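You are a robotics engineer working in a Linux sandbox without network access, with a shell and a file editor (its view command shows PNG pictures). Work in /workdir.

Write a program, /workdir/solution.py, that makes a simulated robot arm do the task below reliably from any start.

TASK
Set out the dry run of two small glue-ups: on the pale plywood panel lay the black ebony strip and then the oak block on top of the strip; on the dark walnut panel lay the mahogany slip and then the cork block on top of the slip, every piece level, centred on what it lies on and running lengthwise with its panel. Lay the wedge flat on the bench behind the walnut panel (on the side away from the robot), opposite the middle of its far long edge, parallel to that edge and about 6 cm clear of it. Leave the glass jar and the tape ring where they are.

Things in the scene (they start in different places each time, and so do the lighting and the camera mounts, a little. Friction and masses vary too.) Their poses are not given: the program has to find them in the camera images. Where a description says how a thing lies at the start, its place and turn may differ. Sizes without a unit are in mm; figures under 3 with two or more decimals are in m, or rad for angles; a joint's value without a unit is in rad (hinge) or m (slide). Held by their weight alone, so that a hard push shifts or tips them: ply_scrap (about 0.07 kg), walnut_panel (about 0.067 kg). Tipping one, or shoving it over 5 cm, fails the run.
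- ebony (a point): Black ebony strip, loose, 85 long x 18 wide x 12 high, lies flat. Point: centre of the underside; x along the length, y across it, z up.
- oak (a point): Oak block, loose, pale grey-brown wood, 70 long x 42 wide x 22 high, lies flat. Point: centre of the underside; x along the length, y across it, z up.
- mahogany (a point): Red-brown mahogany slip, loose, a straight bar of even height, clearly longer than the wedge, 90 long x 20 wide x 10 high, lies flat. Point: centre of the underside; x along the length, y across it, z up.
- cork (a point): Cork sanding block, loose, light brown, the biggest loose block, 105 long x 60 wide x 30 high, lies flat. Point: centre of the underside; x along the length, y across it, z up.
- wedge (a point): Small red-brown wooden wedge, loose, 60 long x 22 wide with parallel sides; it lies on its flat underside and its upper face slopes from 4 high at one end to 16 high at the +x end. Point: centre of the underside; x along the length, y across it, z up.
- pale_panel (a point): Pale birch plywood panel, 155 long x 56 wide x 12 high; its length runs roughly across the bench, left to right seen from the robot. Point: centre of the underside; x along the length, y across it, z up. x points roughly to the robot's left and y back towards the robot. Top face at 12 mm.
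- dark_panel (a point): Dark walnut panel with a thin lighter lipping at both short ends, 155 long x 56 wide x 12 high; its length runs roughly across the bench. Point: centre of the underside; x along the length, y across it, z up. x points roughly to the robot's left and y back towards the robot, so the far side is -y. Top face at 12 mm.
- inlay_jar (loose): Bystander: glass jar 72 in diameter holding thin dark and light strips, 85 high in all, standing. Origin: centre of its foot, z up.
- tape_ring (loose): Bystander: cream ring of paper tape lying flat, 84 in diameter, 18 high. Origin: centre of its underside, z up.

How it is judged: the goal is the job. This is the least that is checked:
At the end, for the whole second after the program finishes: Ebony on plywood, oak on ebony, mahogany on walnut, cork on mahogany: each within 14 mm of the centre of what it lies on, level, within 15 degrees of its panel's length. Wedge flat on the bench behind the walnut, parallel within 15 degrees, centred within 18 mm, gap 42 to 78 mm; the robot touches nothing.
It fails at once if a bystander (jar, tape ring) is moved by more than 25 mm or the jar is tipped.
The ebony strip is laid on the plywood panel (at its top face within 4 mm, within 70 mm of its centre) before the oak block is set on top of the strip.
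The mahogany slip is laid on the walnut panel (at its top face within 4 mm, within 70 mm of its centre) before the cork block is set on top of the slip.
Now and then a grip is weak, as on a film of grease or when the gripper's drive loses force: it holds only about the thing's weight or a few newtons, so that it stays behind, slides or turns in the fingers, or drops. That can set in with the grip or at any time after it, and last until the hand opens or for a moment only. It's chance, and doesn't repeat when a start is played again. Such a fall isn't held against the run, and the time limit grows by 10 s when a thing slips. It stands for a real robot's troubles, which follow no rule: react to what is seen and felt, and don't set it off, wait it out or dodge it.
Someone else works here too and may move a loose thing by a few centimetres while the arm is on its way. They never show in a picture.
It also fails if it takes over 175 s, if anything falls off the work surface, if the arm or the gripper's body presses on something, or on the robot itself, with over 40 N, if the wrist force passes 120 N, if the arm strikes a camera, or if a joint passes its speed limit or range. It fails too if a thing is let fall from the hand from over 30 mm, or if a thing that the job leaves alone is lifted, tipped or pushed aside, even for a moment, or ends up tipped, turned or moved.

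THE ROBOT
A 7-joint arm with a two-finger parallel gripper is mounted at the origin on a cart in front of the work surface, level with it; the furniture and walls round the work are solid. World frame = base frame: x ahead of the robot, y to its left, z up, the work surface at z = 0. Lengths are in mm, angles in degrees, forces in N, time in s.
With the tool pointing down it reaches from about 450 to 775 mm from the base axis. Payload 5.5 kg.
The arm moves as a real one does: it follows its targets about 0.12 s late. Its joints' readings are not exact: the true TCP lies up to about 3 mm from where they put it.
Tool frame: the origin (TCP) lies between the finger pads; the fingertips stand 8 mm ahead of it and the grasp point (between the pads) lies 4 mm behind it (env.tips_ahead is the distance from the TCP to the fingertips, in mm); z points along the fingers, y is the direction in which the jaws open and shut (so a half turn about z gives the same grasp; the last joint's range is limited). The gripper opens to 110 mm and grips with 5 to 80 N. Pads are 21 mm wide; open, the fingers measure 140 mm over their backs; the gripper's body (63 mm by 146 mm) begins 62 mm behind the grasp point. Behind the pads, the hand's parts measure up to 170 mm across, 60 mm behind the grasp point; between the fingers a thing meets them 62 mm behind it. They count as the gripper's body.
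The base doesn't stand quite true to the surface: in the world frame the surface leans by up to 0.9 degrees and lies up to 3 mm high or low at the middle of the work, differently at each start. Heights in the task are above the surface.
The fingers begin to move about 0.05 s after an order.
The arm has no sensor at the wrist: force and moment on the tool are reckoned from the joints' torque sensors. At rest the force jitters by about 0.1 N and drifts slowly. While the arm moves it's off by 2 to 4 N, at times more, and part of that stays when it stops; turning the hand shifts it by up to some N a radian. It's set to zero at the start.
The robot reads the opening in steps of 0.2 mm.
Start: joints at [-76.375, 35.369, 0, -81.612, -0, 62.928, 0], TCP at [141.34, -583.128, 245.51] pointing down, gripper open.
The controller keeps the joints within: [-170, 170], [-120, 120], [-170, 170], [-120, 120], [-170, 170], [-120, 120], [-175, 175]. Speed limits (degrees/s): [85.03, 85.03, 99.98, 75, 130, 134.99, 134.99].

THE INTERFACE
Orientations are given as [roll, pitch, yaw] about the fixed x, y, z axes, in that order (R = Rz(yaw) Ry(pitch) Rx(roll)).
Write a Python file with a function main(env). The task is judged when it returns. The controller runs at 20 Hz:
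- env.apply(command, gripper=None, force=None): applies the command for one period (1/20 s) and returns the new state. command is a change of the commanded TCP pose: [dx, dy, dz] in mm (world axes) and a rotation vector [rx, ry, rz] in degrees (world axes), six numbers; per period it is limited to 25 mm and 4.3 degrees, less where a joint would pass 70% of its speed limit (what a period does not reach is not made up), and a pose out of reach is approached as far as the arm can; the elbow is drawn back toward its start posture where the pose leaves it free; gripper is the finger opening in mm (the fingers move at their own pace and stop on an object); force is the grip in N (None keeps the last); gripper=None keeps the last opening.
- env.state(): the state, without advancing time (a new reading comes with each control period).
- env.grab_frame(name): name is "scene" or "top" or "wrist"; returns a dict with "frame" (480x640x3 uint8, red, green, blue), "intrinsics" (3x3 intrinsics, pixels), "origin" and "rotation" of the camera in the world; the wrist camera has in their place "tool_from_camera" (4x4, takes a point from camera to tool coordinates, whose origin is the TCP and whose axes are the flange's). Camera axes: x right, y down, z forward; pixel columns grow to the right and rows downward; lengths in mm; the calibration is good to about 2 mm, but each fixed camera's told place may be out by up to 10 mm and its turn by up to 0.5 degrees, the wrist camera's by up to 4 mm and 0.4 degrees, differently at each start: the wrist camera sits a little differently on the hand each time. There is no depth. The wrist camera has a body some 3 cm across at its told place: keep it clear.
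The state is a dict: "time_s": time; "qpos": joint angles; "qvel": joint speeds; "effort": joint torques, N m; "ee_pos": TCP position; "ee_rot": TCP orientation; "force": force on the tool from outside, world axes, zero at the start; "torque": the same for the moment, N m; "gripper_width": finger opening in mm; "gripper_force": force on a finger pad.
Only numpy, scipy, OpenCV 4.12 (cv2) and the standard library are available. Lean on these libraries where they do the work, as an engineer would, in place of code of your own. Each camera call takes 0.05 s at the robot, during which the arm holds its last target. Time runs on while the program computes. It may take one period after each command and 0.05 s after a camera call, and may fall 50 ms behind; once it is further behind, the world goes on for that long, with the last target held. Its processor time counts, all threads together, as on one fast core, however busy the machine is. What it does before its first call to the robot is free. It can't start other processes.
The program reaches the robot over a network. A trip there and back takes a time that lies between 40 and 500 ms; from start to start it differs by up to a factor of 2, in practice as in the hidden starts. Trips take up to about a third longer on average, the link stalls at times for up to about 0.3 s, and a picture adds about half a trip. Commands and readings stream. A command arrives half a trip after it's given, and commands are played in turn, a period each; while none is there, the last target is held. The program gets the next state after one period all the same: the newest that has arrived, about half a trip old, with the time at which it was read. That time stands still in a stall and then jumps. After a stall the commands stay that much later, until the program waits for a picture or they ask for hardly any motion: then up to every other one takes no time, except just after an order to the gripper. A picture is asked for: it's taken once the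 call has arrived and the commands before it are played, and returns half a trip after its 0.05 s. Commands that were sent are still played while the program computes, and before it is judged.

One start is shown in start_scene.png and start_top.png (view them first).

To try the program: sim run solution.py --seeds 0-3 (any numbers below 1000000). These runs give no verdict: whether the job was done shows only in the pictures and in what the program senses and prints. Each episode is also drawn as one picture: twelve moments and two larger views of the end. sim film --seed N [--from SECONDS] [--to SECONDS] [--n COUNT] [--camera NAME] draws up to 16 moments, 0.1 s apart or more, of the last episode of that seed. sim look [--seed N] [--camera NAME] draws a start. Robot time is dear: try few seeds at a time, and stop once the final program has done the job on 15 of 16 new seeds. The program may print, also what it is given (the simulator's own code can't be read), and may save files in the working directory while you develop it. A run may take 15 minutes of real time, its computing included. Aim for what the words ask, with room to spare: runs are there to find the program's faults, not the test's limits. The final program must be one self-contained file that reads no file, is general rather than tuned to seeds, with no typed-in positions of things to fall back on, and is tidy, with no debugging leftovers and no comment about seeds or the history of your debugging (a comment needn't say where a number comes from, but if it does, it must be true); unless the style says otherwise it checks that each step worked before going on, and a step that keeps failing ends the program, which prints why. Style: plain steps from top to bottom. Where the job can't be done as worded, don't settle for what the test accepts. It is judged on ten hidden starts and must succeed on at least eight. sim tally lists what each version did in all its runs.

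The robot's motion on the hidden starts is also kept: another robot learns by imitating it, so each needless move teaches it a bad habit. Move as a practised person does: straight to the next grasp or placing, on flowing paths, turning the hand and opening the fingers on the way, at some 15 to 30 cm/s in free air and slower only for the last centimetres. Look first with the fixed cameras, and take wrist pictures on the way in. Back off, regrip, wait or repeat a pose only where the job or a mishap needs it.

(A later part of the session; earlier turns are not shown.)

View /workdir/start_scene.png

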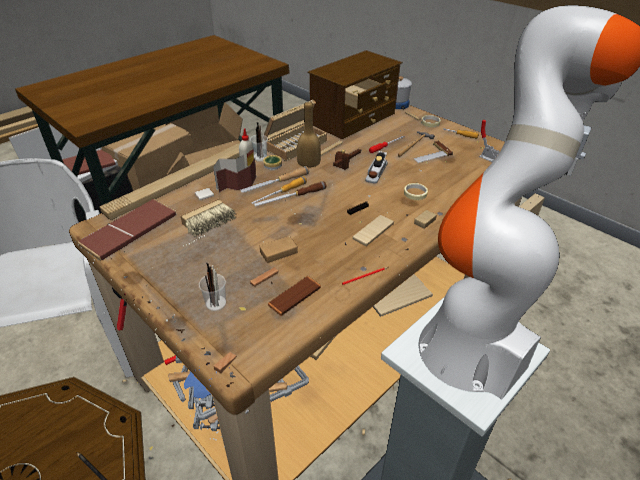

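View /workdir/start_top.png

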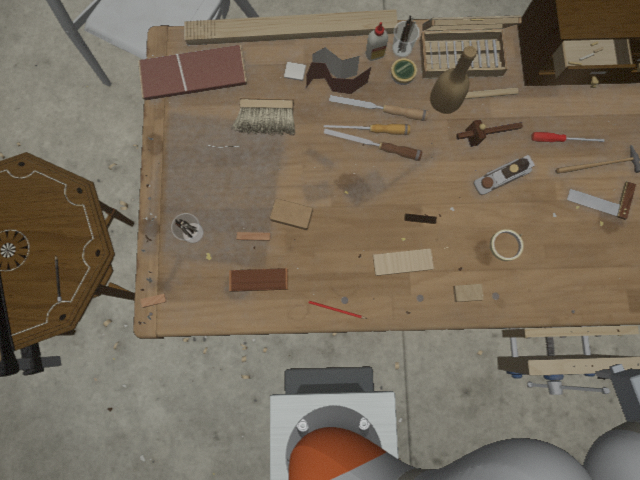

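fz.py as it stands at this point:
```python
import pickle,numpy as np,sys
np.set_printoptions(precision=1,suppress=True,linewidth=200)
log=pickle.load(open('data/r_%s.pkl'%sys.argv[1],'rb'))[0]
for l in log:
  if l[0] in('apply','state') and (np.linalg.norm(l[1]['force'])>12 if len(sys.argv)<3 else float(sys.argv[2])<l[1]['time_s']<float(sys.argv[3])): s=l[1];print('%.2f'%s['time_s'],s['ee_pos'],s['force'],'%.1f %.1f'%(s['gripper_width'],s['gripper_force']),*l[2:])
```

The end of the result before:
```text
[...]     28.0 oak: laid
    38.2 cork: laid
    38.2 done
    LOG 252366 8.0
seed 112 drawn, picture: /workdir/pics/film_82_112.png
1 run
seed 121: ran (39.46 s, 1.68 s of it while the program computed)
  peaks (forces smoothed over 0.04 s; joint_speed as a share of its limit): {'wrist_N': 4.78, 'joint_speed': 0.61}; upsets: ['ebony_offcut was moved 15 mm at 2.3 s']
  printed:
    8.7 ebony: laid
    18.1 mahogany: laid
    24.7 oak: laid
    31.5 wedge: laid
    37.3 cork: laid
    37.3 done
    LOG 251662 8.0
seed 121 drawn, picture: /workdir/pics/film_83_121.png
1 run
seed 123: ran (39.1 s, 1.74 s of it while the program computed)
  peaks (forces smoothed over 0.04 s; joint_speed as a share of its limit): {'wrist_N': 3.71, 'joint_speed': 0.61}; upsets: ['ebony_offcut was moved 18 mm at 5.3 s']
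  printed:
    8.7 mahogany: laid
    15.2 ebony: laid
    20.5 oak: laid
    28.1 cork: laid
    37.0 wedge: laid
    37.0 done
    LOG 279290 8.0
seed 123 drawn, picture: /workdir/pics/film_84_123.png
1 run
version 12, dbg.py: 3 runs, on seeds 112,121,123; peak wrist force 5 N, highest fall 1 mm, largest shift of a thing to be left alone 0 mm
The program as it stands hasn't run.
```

```bash
cd /workdir; grep -E '^(2|46) ' t2.out | grep -o '0\.[0-9/.]*!![^(]*(' | rev | cut -c1-50 | rev; cat > mp.py <<'E'
import pickle,numpy as np,cv2,sys
log=pickle.load(open('data/r_%s.pkl'%sys.argv[1],'rb'))[0]
S={l[1]['time_s']:l[1] for l in log if l[0]!='frame'};t=np.array(sorted(S));P=np.array([S[k]['ee_pos'] for k in t]);w=np.array([S[k]['gripper_width'] for k in t]);yaw=np.array([S[k]['ee_rot'][2]%360 for k in t])
v=np.r_[0,np.linalg.norm(np.diff(P,axis=0),axis=1)/np.diff(t)]
im=np.full((900,1800,3),255,np.uint8)
for y,c,o,k in((v,(255,0,0),320,1),(P[:,2],(0,0,255),600,1.1),(w,(0,150,0),600,1.1),(yaw,(0,0,0),890,1)):
    cv2.polylines(im,[np.int32(np.c_[t*45,o-y*k])],False,c,1,cv2.LINE_AA);cv2.line(im,(0,o),(1800,o),(200,200,200))
cv2.imwrite('m0.png',im);print('still share',np.diff(t)[v[1:]<8].sum()/t[-1])
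E
python3 mp.py 251662; cat solution.py | sed -n '330,900p'
```

View /workdir/m0.png

```text
still share 0.2704916523527815
    shape = SHAPES[name]
    solids = [corners(shape)]
    solids[0][:, :2] -= INSET.get(name, 0) * np.sign(solids[0][:, :2])
    if name == "dark_panel":
        x, y = shape.length / 2 - LIPPING, shape.width / 2
        solids.append(box((-x, -y, shape.height), (x, y, shape.height)))
    return solids, {"ebony": "black", "cork": "rounded"}.get(name, "sharp")


def fit_thing(view, name, start, doubt):
    solids, style = model_of(name)
    return fit_best(view, solids, start, doubt, style)


def calibrate_mount(shot, opening):
    """The wrist camera's pose on the hand, corrected by where it sees the finger pads."""
    told = shot["tool_from_camera"]
    pads = [box((-PAD[0] / 2, y, PAD_END - PAD[2]), (PAD[0] / 2, y + PAD[1], PAD_END))
            for y in (opening / 2, -opening / 2 - PAD[1])]
    view, doubt = View(shot, told), (4, 4, 4, 0.1, 0.1, 0.3)
    starts = [pose((x, y, 0)) for x in (-6, -3, 0, 3, 6) for y in (-3, 0, 3)]
    rough = max((fit_edges(view, pads, np.eye(4), doubt, (6, 3), "black", start) for start in starts), key=merit)
    fit = fit_edges(view, pads, np.eye(4), doubt, (3, 2, 2), "black", rough.pose)
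    return np.linalg.inv(fit.pose) @ told, fit.quality


# ---------------------------------------------------------------- the arm

PERIOD = 0.05
FAST, CAREFUL, SLOW = 280, 170, 45                   # mm/s
JOINT_RATES = np.array([50, 50, 46, 80, 82])         # degrees/s, of joints 1, 2, 4, 6 and 7
TURN_RATE = 78
WRIST_RANGE = 166
GRIP, LIGHT_GRIP = 20, 7


def tool_pose(spot):
    """A spot is the TCP's x, y, z with the hand's yaw and its pitch away from straight down."""
    return pose(spot[:3], (180, spot[4], spot[3]))


def azimuth(point):
    return np.degrees(np.arctan2(point[1], point[0]))


def joint_angles(spots):
    """Joints 1, 2, 4, 6 and 7 with the hand pointing down and the elbow up; good enough for pacing."""
    out, up = np.hypot(spots[:, 0], spots[:, 1]), spots[:, 2] - 85
    half_bend = np.arccos(np.minimum(np.hypot(out, up) / 820, 0.99))
    shoulder = np.arctan2(out, up) - half_bend
    base = azimuth(spots.T)
    return np.c_[base, np.degrees([shoulder, 2 * half_bend, shoulder + 2 * half_bend]).T, base - spots[:, 3]]


def route(start, end):
    """Closely spaced spots on a straight line, bowed out where it would pass too near the base."""
    spots = np.linspace(start, end, 25)
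    radius = np.hypot(spots[:, 0], spots[:, 1])
    least = np.linspace(min(radius[0], REACH[0] + 20), min(radius[-1], REACH[0] + 20), len(spots))
    spots[:, :2] *= np.maximum(least / radius, 1)[:, None]
    return spots


class Arm:
    def __init__(self, env):
        self.env = env
        self.state = env.state()
        self.spot = self.measured_spot(180 + azimuth(self.state["ee_pos"]))
        self.parked = self.spot.copy()
        self.mount, self.mount_quality = None, 0.0

    def measured_spot(self, near_yaw):
        _, pitch, yaw = self.state["ee_rot"]
        return np.r_[self.state["ee_pos"], near_yaw + (yaw - near_yaw + 180) % 360 - 180, pitch]

    @property
    def opening(self):
        return self.state["gripper_width"]

    @property
    def tool(self):
        return pose(self.state["ee_pos"], self.state["ee_rot"])

    def step(self, spot, opening=None, force=None):
        turn = Rotation.from_matrix(tool_pose(spot)[:3, :3] @ tool_pose(self.spot)[:3, :3].T)
        command = np.r_[spot[:3] - self.spot[:3], turn.as_rotvec(degrees=True)]
        self.state = self.env.apply(command, gripper=opening, force=force)
        self.spot = spot

    def move(self, legs, opening=None, from_leg=0, force=None, stop=lambda: False):
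        """One smooth motion through legs of (spot, speed).

        The fingers get their order as leg `from_leg` begins.  If `stop` comes true
        the arm brakes, rising as it does so, and the result is False.
        """
        spots, times, starts = [self.spot], [0.0], []
        for end, speed in legs:
            starts.append(times[-1])
            line = route(spots[-1], end)
            steps = np.abs(np.diff(line, axis=0))
            needs = np.c_[np.linalg.norm(steps[:, :3], axis=1) / speed,
                          np.hypot(steps[:, 3], steps[:, 4]) / TURN_RATE,
                          np.abs(np.diff(joint_angles(line), axis=0)) / JOINT_RATES]
            spots.extend(line[1:])
            times.extend(times[-1] + np.cumsum(needs.max(axis=1) + 1e-6))
        window = np.hanning(9)[1:-1]
        lead = len(window) // 2
        clock = np.arange(1 - lead, np.ceil(times[-1] / PERIOD) + lead + 1) * PERIOD
        path = np.transpose([np.interp(clock, times, column) for column in np.transpose(spots)])
        path = convolve1d(path, window / window.sum(), axis=0, mode="nearest")
        order_at = np.searchsorted(clock, starts[from_leg])
        for index, spot in enumerate(path):
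            pace = spot - self.spot
            self.step(spot, *((opening, force) if index == order_at else ()))
            if stop():
                if pace[2] <= 0:
                    pace[2] = 8
                for share in (0.75, 0.5, 0.25):
                    self.step(self.spot + share * pace)
                return False
        return True

    def yaw_for(self, point, line):
        """The yaw along a line that the wrist can reach at a point with the least turning."""
        yaws = line + 180.0 * np.arange(-3, 4)
        yaws = yaws[np.abs(yaws - azimuth(point) - 180) < WRIST_RANGE]
        return yaws[np.abs(yaws - self.spot[3]).argmin()]

    def look(self, empty):
        """A wrist picture from a settled arm, with the hand's own parts marked as hidden."""
        for _ in range(2):
            self.step(self.spot)
        for _ in range(3):
            shot = self.env.grab_frame("wrist")
            self.state = self.env.state()
            if np.abs(self.state["qvel"]).max() < 1.2:
                break
        if np.linalg.norm(self.state["ee_pos"] - self.spot[:3]) > 2:
            self.spot = self.measured_spot(self.spot[3])
        if empty and self.mount_quality < 0.9:
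            mount, quality = calibrate_mount(shot, self.opening)
            if quality > self.mount_quality:
                self.mount, self.mount_quality = mount, quality
        if self.mount_quality < 0.6:
            raise Failure("the wrist camera cannot make out the finger pads")
        view = View(shot, self.tool @ self.mount)
        for part in hand_parts(self.opening):
            view.hide(transform(self.tool, part))
        return view


CAMERA_BODY = box((-100, -37, -149), (-64, -1, -113))


def hand_parts(opening):
    """Boxes round the two fingers and the gripper's body, in the tool frame."""
    fingers = [box((-PAD[0] / 2, y, -BODY_BEHIND), (PAD[0] / 2, y + FINGER_THICKNESS, TIPS))
               for y in (opening / 2, -opening / 2 - FINGER_THICKNESS)]
    x, y = BODY[0] / 2, max(BODY[1], opening + 60) / 2
    return fingers + [box((-x, -y, -BODY_BEHIND - 25), (x, y, -BODY_BEHIND))]


# ---------------------------------------------------------------- what lies where

LEVEL = (5, 5, 8, 0.3, 0.3, 5)       # doubts for a thing lying flat
ASKEW = (8, 8, 12, 12, 12, 8)        # and for one that may lean on something
FOUND = 0.5                          # the least quality of a fit to act on
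FOUND_AGAIN = 0.62                   # the same for a fallen piece, which could be lying anyhow


def cylinder(size):
    return [(size.radius * np.cos(angle), size.radius * np.sin(angle), z)
            for angle in np.radians(range(0, 360, 15)) for z in (0, size.height)]


def solid_of(name, where):
    """Points whose hull holds a thing, in the world."""
    return transform(where, corners(SHAPES[name]) if name in SHAPES else cylinder(ROUNDS[name]))


def footprint(points):
    return cv2.convexHull(np.float32(points[:, :2]))[:, 0]


def gap_between(a, b):
    """The distance between two footprints, negative where they overlap."""
    overlap = cv2.intersectConvexConvex(a, b)[0]
    if overlap > 0:
        return -np.sqrt(overlap)
    return min(-cv2.pointPolygonTest(outline, (float(x), float(y)), True)
               for outline, points in ((a, b), (b, a)) for x, y in points)


def hide_floor(view):
    """Hides the wide, pale grey areas round the bench, whose edge could pass for the cork's."""
    bright, red, _ = cv2.split(cv2.blur(view.tone, (3, 3)))
    _, labels, stats, _ = cv2.connectedComponentsWithStats(np.uint8((red < -0.07) & (bright > 0.08)))
    floor = (stats[:, cv2.CC_STAT_AREA] > 8000)[labels] & (labels > 0)
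    view.clear[cv2.dilate(np.uint8(floor), np.ones((7, 7))) > 0] = 0


def search_slip(views, taken):
    """Finds the mahogany slip, telling it from the wedge of the same wood by which way round both fit best."""
    first = search(views, SHAPES["mahogany"], WORK_AREA, 0, taken, step=3)
    second = search(views, SHAPES["mahogany"], WORK_AREA, 0,
                    taken + [footprint(box(first[0][:3, 3] - 35, first[0][:3, 3] + 35))], step=3)
    as_wedge = [search(views, SHAPES["wedge"], around(where[:3, 3], 30), 0, step=3)[1] for where, _ in (first, second)]
    return first if first[1] + as_wedge[1] >= second[1] + as_wedge[0] else second


class Bench:
    """What is known of the things on the bench and of the bench's own height."""

    def __init__(self):
        self.poses = {}
        self.rough = {}          # places from the fixed cameras that the wrist has not bettered yet
        self.errors = []         # how far off such places turned out to be
        self.levels = []         # (x, y, z) of the surface under measured things
        self.homes = {}          # where each thing was first measured
        self.laid = set()
        self.top = None

    def surface(self, point):
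        """The surface's height at a point: a plane through the measurements, held level while they are few."""
        def terms(x, y):
            return np.array([2.5, 0.008 * (x - 550), 0.008 * y])
        if not self.levels:
            return 0.0
        rows = np.array([terms(x, y) for x, y, _ in self.levels])
        heights = np.array(self.levels)[:, 2]
        return terms(*point[:2]) @ np.linalg.solve(rows.T @ rows + 0.5 * np.eye(3), rows.T @ heights)

    def survey(self, env, names):
        """Finds the named things with the fixed cameras, away from where they were already sought."""
        shots = [env.grab_frame(camera) for camera in ("top", "scene")]
        views = [View(shot, pose(shot["origin"], shot["rotation"])) for shot in shots]
        for view in views:
            view.tone -= np.median(view.plan(WORK_AREA * (1, 0.7) + [(60, 0), (-60, 0)], 0, 8)[0], axis=(0, 1))
        self.top = View(shots[0], views[0].camera)
        self.top.tone = views[0].tone
        seen = [[search([view], SHAPES[name], WORK_AREA, 0, headings=np.arange(66, 115, 6), step=3)[0][:3, 3]
                 for name in ("pale_panel", "dark_panel")] for view in views]
        shifts = [shift for shift in np.subtract(*seen) if np.linalg.norm(shift) < 50]
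        if shifts:
            views[1].camera[:3, 3] += np.mean(shifts, axis=0)
        taken = [footprint(solid_of(name, where)) for name, where in self.poses.items()
                 if name not in names and name in SUPPORT]
        taken += [footprint(box(self.poses[name][:3, 3] - 40, self.poses[name][:3, 3] + 40))
                  for name in names if name in self.rough]
        for name in names:
            if name == "cork":
                hide_floor(views[0])
            if name in ROUNDS:
                where, score = search_round(views, ROUNDS[name], WORK_AREA, 0)
            elif name == "mahogany" and "wedge" in names:
                where, score = search_slip(views, taken)
            else:
                where, score = search(views, SHAPES[name], WORK_AREA, 0, taken, step=3)
            if score < (0.03 if name in ROUNDS else 0.35):
                raise Failure(f"the fixed cameras do not show the {name}")
            self.rough[name] = where
            taken.append(footprint(solid_of(name, where)))
            if name != "inlay_jar":
                for view in views:
                    view.hide(solid_of(name, where))
        self.correct_rough()

    def correct_rough(self):
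        error = np.median(self.errors, axis=0) if self.errors else np.zeros(2)
        for name, where in self.rough.items():
            self.poses[name] = pose((*error, self.surface(where[:3, 3]))) @ where

    def note(self, name, where):
        """Takes in a pose measured with the wrist camera."""
        if name in self.rough:
            error = where[:2, 3] - self.rough.pop(name)[:2, 3]
            if np.linalg.norm(error) < 25:
                self.errors.append(error)
            if name in SHAPES:
                sunk = self.surface(where[:3, 3]) - where[2, 3]
                if len(self.levels) >= 3:       # too low a height would drive the fingers into the bench
                    where = pose((0, 0, np.clip(sunk - 1.5, 0, 3))) @ where
                self.levels.append(where[:3, 3])
        self.poses[name] = where
        self.homes.setdefault(name, where)
        self.correct_rough()

    def dropped(self, name, where):
        """Expects a piece below where it fell from, and doubts the laid ones it may have hit."""
        self.poses[name] = pose((*where[:2, 3], self.surface(where[:3, 3])), (0, 0, heading(where)))
        outline = footprint(solid_of(name, self.poses[name]))
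        covered = {SUPPORT.get(other) for other in (*self.laid, name)}
        self.laid -= {other for other in self.laid - covered
                      if gap_between(outline, footprint(solid_of(other, self.poses[other]))) < 40}

    def match_tone(self, view, centre):
        """Refers a wrist picture's tones to the bench's, by comparing it with the top picture."""
        area = around(centre, 160)
        (tone, clear), (reference, _) = view.plan(area, 0, 8), self.top.plan(area, 0, 8)
        view.tone -= np.median((tone - reference)[clear > 0], axis=0)

    def can_rest(self, name, where):
        """Whether a thing in this pose would be lying on the bench or on something under it."""
        solid, floor = solid_of(name, where), self.surface(where[:3, 3])
        under = [thing[:, 2].max() for thing in self.obstacles([name], wary=False)
                 if gap_between(footprint(solid), footprint(thing)) < 2]
        slack = 6 if len(self.levels) > 3 else 14
        return floor - slack < solid[:, 2].min() < max([floor] + under) + slack and (bool(under) or tilt(where) < 4)

    def measure(self, view, name, span, doubt=LEVEL, lifts=(0,)):
        """The best fit of a thing within `span` of where it was, lying `lifts` above the bench."""
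        shape, was = SHAPES[name], self.poses[name]
        lookalike = {"wedge": "mahogany", "mahogany": "wedge"}.get(name)
        taken = [footprint(solid_of(lookalike, self.poses[lookalike]))] if lookalike else []
        headings = np.arange(0, 180, 5) if span > 30 else heading(was) + np.arange(-10, 11, 5)
        fits = []
        for lift in lifts:
            start, score = search([view], shape, around(was[:3, 3], span), self.surface(was[:3, 3]) + lift,
                                  taken, headings, step=2)
            if score > 0.25:
                fits += [fit_thing(view, name, start @ pose(rpy=(0, 0, turn)), doubt)
                         for turn in ((0, 180) if shape.rise else (0,))]
        return max((fit for fit in fits if self.can_rest(name, fit.pose)), key=merit, default=Fit(was, 0.0, 0.0))

    def measure_neighbours(self, view, point, but):
        """Betters the rough places of things that the fingers will come near."""
        for name in [name for name in self.rough if name not in but and name != "inlay_jar"]:
            was = self.poses[name]
            if gap_between(footprint(solid_of(name, was)), footprint(box(point - 30, point + 30))) > 35:
                continue
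            if name in ROUNDS:
                where, score = search_round([view], ROUNDS[name], around(was[:3, 3], 20), was[2, 3], step=1.5)
                if score > 0.12:
                    self.note(name, where)
            else:
                fit = self.measure(view, name, 44)
                if fit.quality > 0.7 and fit.seen > 0.6:
                    self.note(name, fit.pose)

    def obstacles(self, but, wary=True):
        """The solids on the bench.  If wary, the jar has a margin and its strips count too."""
        solids = [solid_of(name, where) for name, where in self.poses.items() if name not in but]
        return solids + [transform(self.poses["inlay_jar"], cylinder(size)) for size in JAR_MARGINS if wary]

    def near_jar(self, point):
        return np.linalg.norm(point[:2] - self.poses["inlay_jar"][:2, 3]) < 125

    def room_for(self, parts, but, wary=True):
        """The least sideways gap between solids and the things that stand higher than their underside."""
        return min((gap_between(footprint(part), footprint(thing))
                    for thing in self.obstacles(but, wary) for part in parts
                    if part[:, 2].min() < thing[:, 2].max() + 1
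                    and np.linalg.norm((part.mean(axis=0) - thing.mean(axis=0))[:2]) < 180), default=50)

    def safe_height(self, start, end, below, but):
        """The TCP height at which the hand, with `below` mm under the TCP, clears all on its way."""
        way = route(start, end)[:, :2]
        height = max(self.surface(start), self.surface(end)) + below + 25
        for thing in self.obstacles(but):
            distance = np.linalg.norm(way[:, None] - thing[:, :2], axis=2).min()
            top = thing[:, 2].max()
            if distance < (80 if top < 120 else 50):
                height = max(height, top + below + 18)
            elif distance < 95:
                height = max(height, top - BODY_BEHIND + 10)
        return height

    def goal(self, name):
        """Where a piece belongs."""
        if name == "wedge":
            return self.wedge_goal(*self.wedge_offset())
        support = SUPPORT[name]
        x, y, z = self.poses[support][:3, 3]
        return pose((x, y, z + SHAPES[support].height), (0, 0, heading(self.poses[support])))

    def wedge_goal(self, along=0, gap=WEDGE_GAP):
        panel = self.poses["dark_panel"]
        line = 90 + off_line(heading(panel) - 90)
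        apart = (SHAPES["dark_panel"].width + SHAPES["wedge"].width) / 2 + gap
        goal = pose(panel[:3, 3], (0, 0, line)) @ pose((along, -apart, 0))
        goal[2, 3] = self.surface(goal[:3, 3])
        return goal

    def wedge_offset(self):
        """The wedge's offset from the panel's middle and its gap: as asked, unless a bystander is in the way."""
        def cost(offset):
            goal = self.wedge_goal(*offset)
            parts = [transform(goal @ pose((0, 0, TIPS + 3), (180, 0, 0)), part) for part in hand_parts(32)]
            room = self.room_for(parts + [solid_of("wedge", goal)], but=SHAPES)
            return 10 * max(4 - room, 0) + np.hypot(offset[0], offset[1] - WEDGE_GAP)
        if cost((0, WEDGE_GAP)) == 0:
            return 0, WEDGE_GAP
        return min(itertools.product(range(-15, 16, 3), range(WEDGE_GAP - 15, WEDGE_GAP + 16, 3)), key=cost)

    def in_place(self, name):
        where, goal = self.poses[name], self.goal(name)
        along, across, up = np.abs(transform(np.linalg.inv(goal), where[:3, 3]))
        return (along < 6 and across < 4.5 and up < 5 and tilt(where) < 5
                and abs(off_line(heading(where) - heading(goal))) < 6)


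# ---------------------------------------------------------------- the steps

HOVER = 68               # the TCP's height over a piece's top for the wrist picture
TIP_CLEARANCE = 3.3        # fingertips over what a piece lies on
LET_GO = 0.6             # a piece's underside over its support when the fingers open
TRIES = 5

Grasp = namedtuple("Grasp", "spot width opening")


def travel(arm, bench, end, below=TIPS, but=(), **options):
    """Rises clear of everything on the way and goes over to `end`, all in one motion."""
    safe = bench.safe_height(arm.spot, end, below, but)
    legs = []
    if arm.spot[2] < safe:
        legs.append((np.r_[arm.spot[:2], safe, arm.spot[3:]], CAREFUL))
    from_leg = len(legs)
    if end[2] < safe:
        legs.append((np.r_[end[:2], safe, end[3:]], FAST))
    return arm.move(legs + [(end, FAST)], from_leg=from_leg, **options)


def descend(arm, end, aligned_at, **options):
    """Comes down on `end`: over it by `aligned_at` mm above, and slowly for the last centimetre."""
    above = min(aligned_at, arm.spot[2] - end[2])
    return arm.move([(end + (0, 0, above, 0, 0), CAREFUL), (end + (0, 0, min(above, 10), 0, 0), CAREFUL),
                     (end, SLOW)], **options)


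def next_piece(arm, bench):
    """The first piece of the shortest order in which the rest can be laid."""
    rest = [name for name in (*SUPPORT, "wedge") if name not in bench.laid]
    needs = {name: {SUPPORT.get(name, "mahogany")} for name in rest}
    goals = {name: bench.poses[SUPPORT.get(SUPPORT[name], SUPPORT[name])] for name in SUPPORT}
    goals["wedge"] = bench.wedge_goal()
    for name in set(rest) - {"wedge"}:
        if "wedge" in rest and gap_between(footprint(solid_of(name, bench.poses[name])),
                                           footprint(solid_of("wedge", goals["wedge"]))) < 45:
            needs["wedge"].add(name)

    def length(order):
        if any(needs[name] & set(order[i:]) for i, name in enumerate(order)):
            return np.inf
        stops = [arm.spot[:2]] + [p[:2, 3] for name in order for p in (bench.poses[name], goals[name])]
        return np.linalg.norm(np.diff(stops, axis=0), axis=1).sum()
    return min(itertools.permutations(rest), key=length)[0]


def look_at(arm, bench, name, height, span, fallen):
    """Goes over where a piece is thought to be and measures it."""
    shape, was = SHAPES[name], bench.poses[name]
    x, y, z = was[:3, 3]
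    over = np.array([x, y, z + shape.height + height, arm.yaw_for((x, y), heading(was)), 0])
    if bench.near_jar(over):
        over[2] = max(over[2], z + ROUNDS["inlay_jar"].height + TIPS)
    travel(arm, bench, over, opening=shape.width + 38)
    view = arm.look(empty=True)
    bench.match_tone(view, over)
    fit = bench.measure(view, name, span, lifts=(0, 12, 23) if fallen else (0,))
    if fallen and fit.quality < 0.8:
        leaning = bench.measure(view, name, span, ASKEW, lifts=(5, 15))
        fit = leaning if leaning.quality > fit.quality + 0.08 else fit
    return view, fit


def find(arm, bench, name, fallen):
    """Ends over a piece with its pose well measured, looking further afield if it is not where it was."""
    needed = FOUND_AGAIN if fallen and name != "cork" else FOUND
    view, fit = look_at(arm, bench, name, HOVER, 66, fallen)
    if fit.quality < needed:
        print(f"{name}: not where it was, looking from higher up")
        view, fit = look_at(arm, bench, name, HOVER + 90, 130, fallen)
    if fit.quality < needed:
        print(f"{name}: lost, asking the fixed cameras")
        travel(arm, bench, arm.parked)
        bench.survey(arm.env, [name])
        view, fit = look_at(arm, bench, name, HOVER, 66, fallen)
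    off_centre = np.linalg.norm(fit.pose[:2, 3] - arm.spot[:2]) > 15
    too_high = arm.spot[2] - fit.pose[2, 3] > HOVER + 70
    if fit.quality >= needed and (too_high or off_centre and fit.seen < 0.87):
        bench.poses[name] = fit.pose
        view, fit = look_at(arm, bench, name, HOVER, 36, fallen)
    if fit.quality < needed:
        return False
    bench.note(name, fit.pose)
    bench.measure_neighbours(view, fit.pose[:3, 3], but=[name])
    return True


def choose_grasp(arm, bench, name, wary=True):
    """The grasp nearest the piece's middle, across it if possible, that leaves the hand room."""
    shape, where = SHAPES[name], bench.poses[name]
    lowest = max(TIP_CLEARANCE, shape.height - 17)
    depths = [tips for tips in (lowest, 14.5, 20) if tips == lowest or tips < shape.height - 7]
    shifts = sorted(np.linspace(-0.33, 0.33, 11) * shape.length, key=abs)
    across = [(0, shift, tips, slack) for shift in shifts for tips in depths for slack in (16, 9)]
    by_ends = [(90, 0, tips, slack) for tips in depths for slack in (16, 9)]
    rolled = abs(where[2, 1]) > 0.15          # leaning sideways, only its ends stand upright
    best, best_room = None, -np.inf
    for turn, shift, tips, slack in by_ends + across if rolled else across + by_ends:
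        width = shape.length if turn else shape.width
        point = transform(where, (shift, 0, shape.height / 2))
        z = point[2] - shape.height / 2 + tips + TIPS
        spot = np.array([*point[:2], z, arm.yaw_for(point, heading(where) + turn), 0])
        opening = min(width + slack + shape.height * abs(where[2, 0 if turn else 1]), 110)
        parts = [transform(tool_pose(spot), part) for part in hand_parts(opening) + [CAMERA_BODY]]
        room = bench.room_for(parts, [name], wary)
        if room > best_room + 0.5:
            best, best_room = Grasp(spot, width, opening), room
        if room > (3 if wary else 12):
            break
    return best if best_room > 0 else None


def pitch_in_hand(held):
    return np.degrees(np.arctan2(-held[0, 2], -held[2, 2]))


def pick_up(arm, bench, name, grasp):
    """Closes the fingers on a piece and returns its pose in the hand."""
    aligned_at = np.inf if bench.near_jar(grasp.spot) else SHAPES[name].height + 12
    descend(arm, grasp.spot, aligned_at, opening=grasp.opening)
    for _ in range(4):
        arm.step(grasp.spot, 0, GRIP)
    held = np.linalg.inv(tool_pose(grasp.spot)) @ bench.poses[name]
    squared = pose(rpy=(180, 0, 90 * np.round(heading(held) / 90)))
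    return pose((held[0, 3], 0, held[2, 3]), (0, pitch_in_hand(held), 0)) @ squared


def spot_for(arm, goal, held):
    """The hand's spot that brings the held piece to `goal`."""
    yaw = arm.yaw_for(goal[:3, 3], heading(goal) + 90 * np.round(heading(held) / 90))
    spot = np.array([0, 0, 0, yaw, 0.0])
    spot[:3] = goal[:3, 3] - transform(tool_pose(spot), held[:3, 3]) + (0, 0, LET_GO)
    return spot


def measure_in_hand(view, arm, name, held):
    """The held piece's pose in the hand, where it may have slid or turned about the pads."""
    solids, style = model_of(name)
    solids = [transform(held, solid) for solid in solids]
    fit = fit_best(view, solids, arm.tool, (3, 0.5, 0.1, 0.1, 0.1, 0.5), style)
    eased = fit_best(view, solids, arm.tool, (4, 0.5, 3, 0.1, 5, 0.5), style)
    if eased.quality > fit.quality + 0.1:
        fit = eased
    if fit.quality < 0.7:
        loose = (10, 0.5, 8, 0.3, 20, 0.5)
        starts = [arm.tool @ pose((0, 0, drop), (0, pitch, 0)) for drop in (0, 5) for pitch in range(-60, 61, 10)]
        rough = max((fit_edges(view, solids, start, loose, (10, 6, 3), style) for start in starts), key=merit)
        slipped = fit_best(view, solids, rough.pose, loose, style)
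        fit = slipped if slipped.quality > fit.quality + 0.1 else fit
    return np.linalg.inv(arm.tool) @ fit.pose @ held if fit.quality > 0.4 else held


def levelled(held):
    """The pose in the hand that a turned piece pivots to about the pads as it is set down."""
    pivot = pose((0, 0, TIPS - 5))
    return pivot @ pose(rpy=(0, -pitch_in_hand(held), 0)) @ np.linalg.inv(pivot) @ held


def check_support(view, bench, name):
    """Measures what a piece goes on or beside.  False if that is a strip that has left its place."""
    if name == "wedge":
        bench.measure_neighbours(view, bench.wedge_goal()[:3, 3], but=[name])
        return True
    support = SUPPORT[name]
    if support in SUPPORT:
        fit = fit_thing(view, support, bench.poses[support], (3, 3, 0.1, 0.1, 0.1, 1))
        if fit.seen < 0.15:
            return True
bash: rev: command not found
bash: rev: command not found
```

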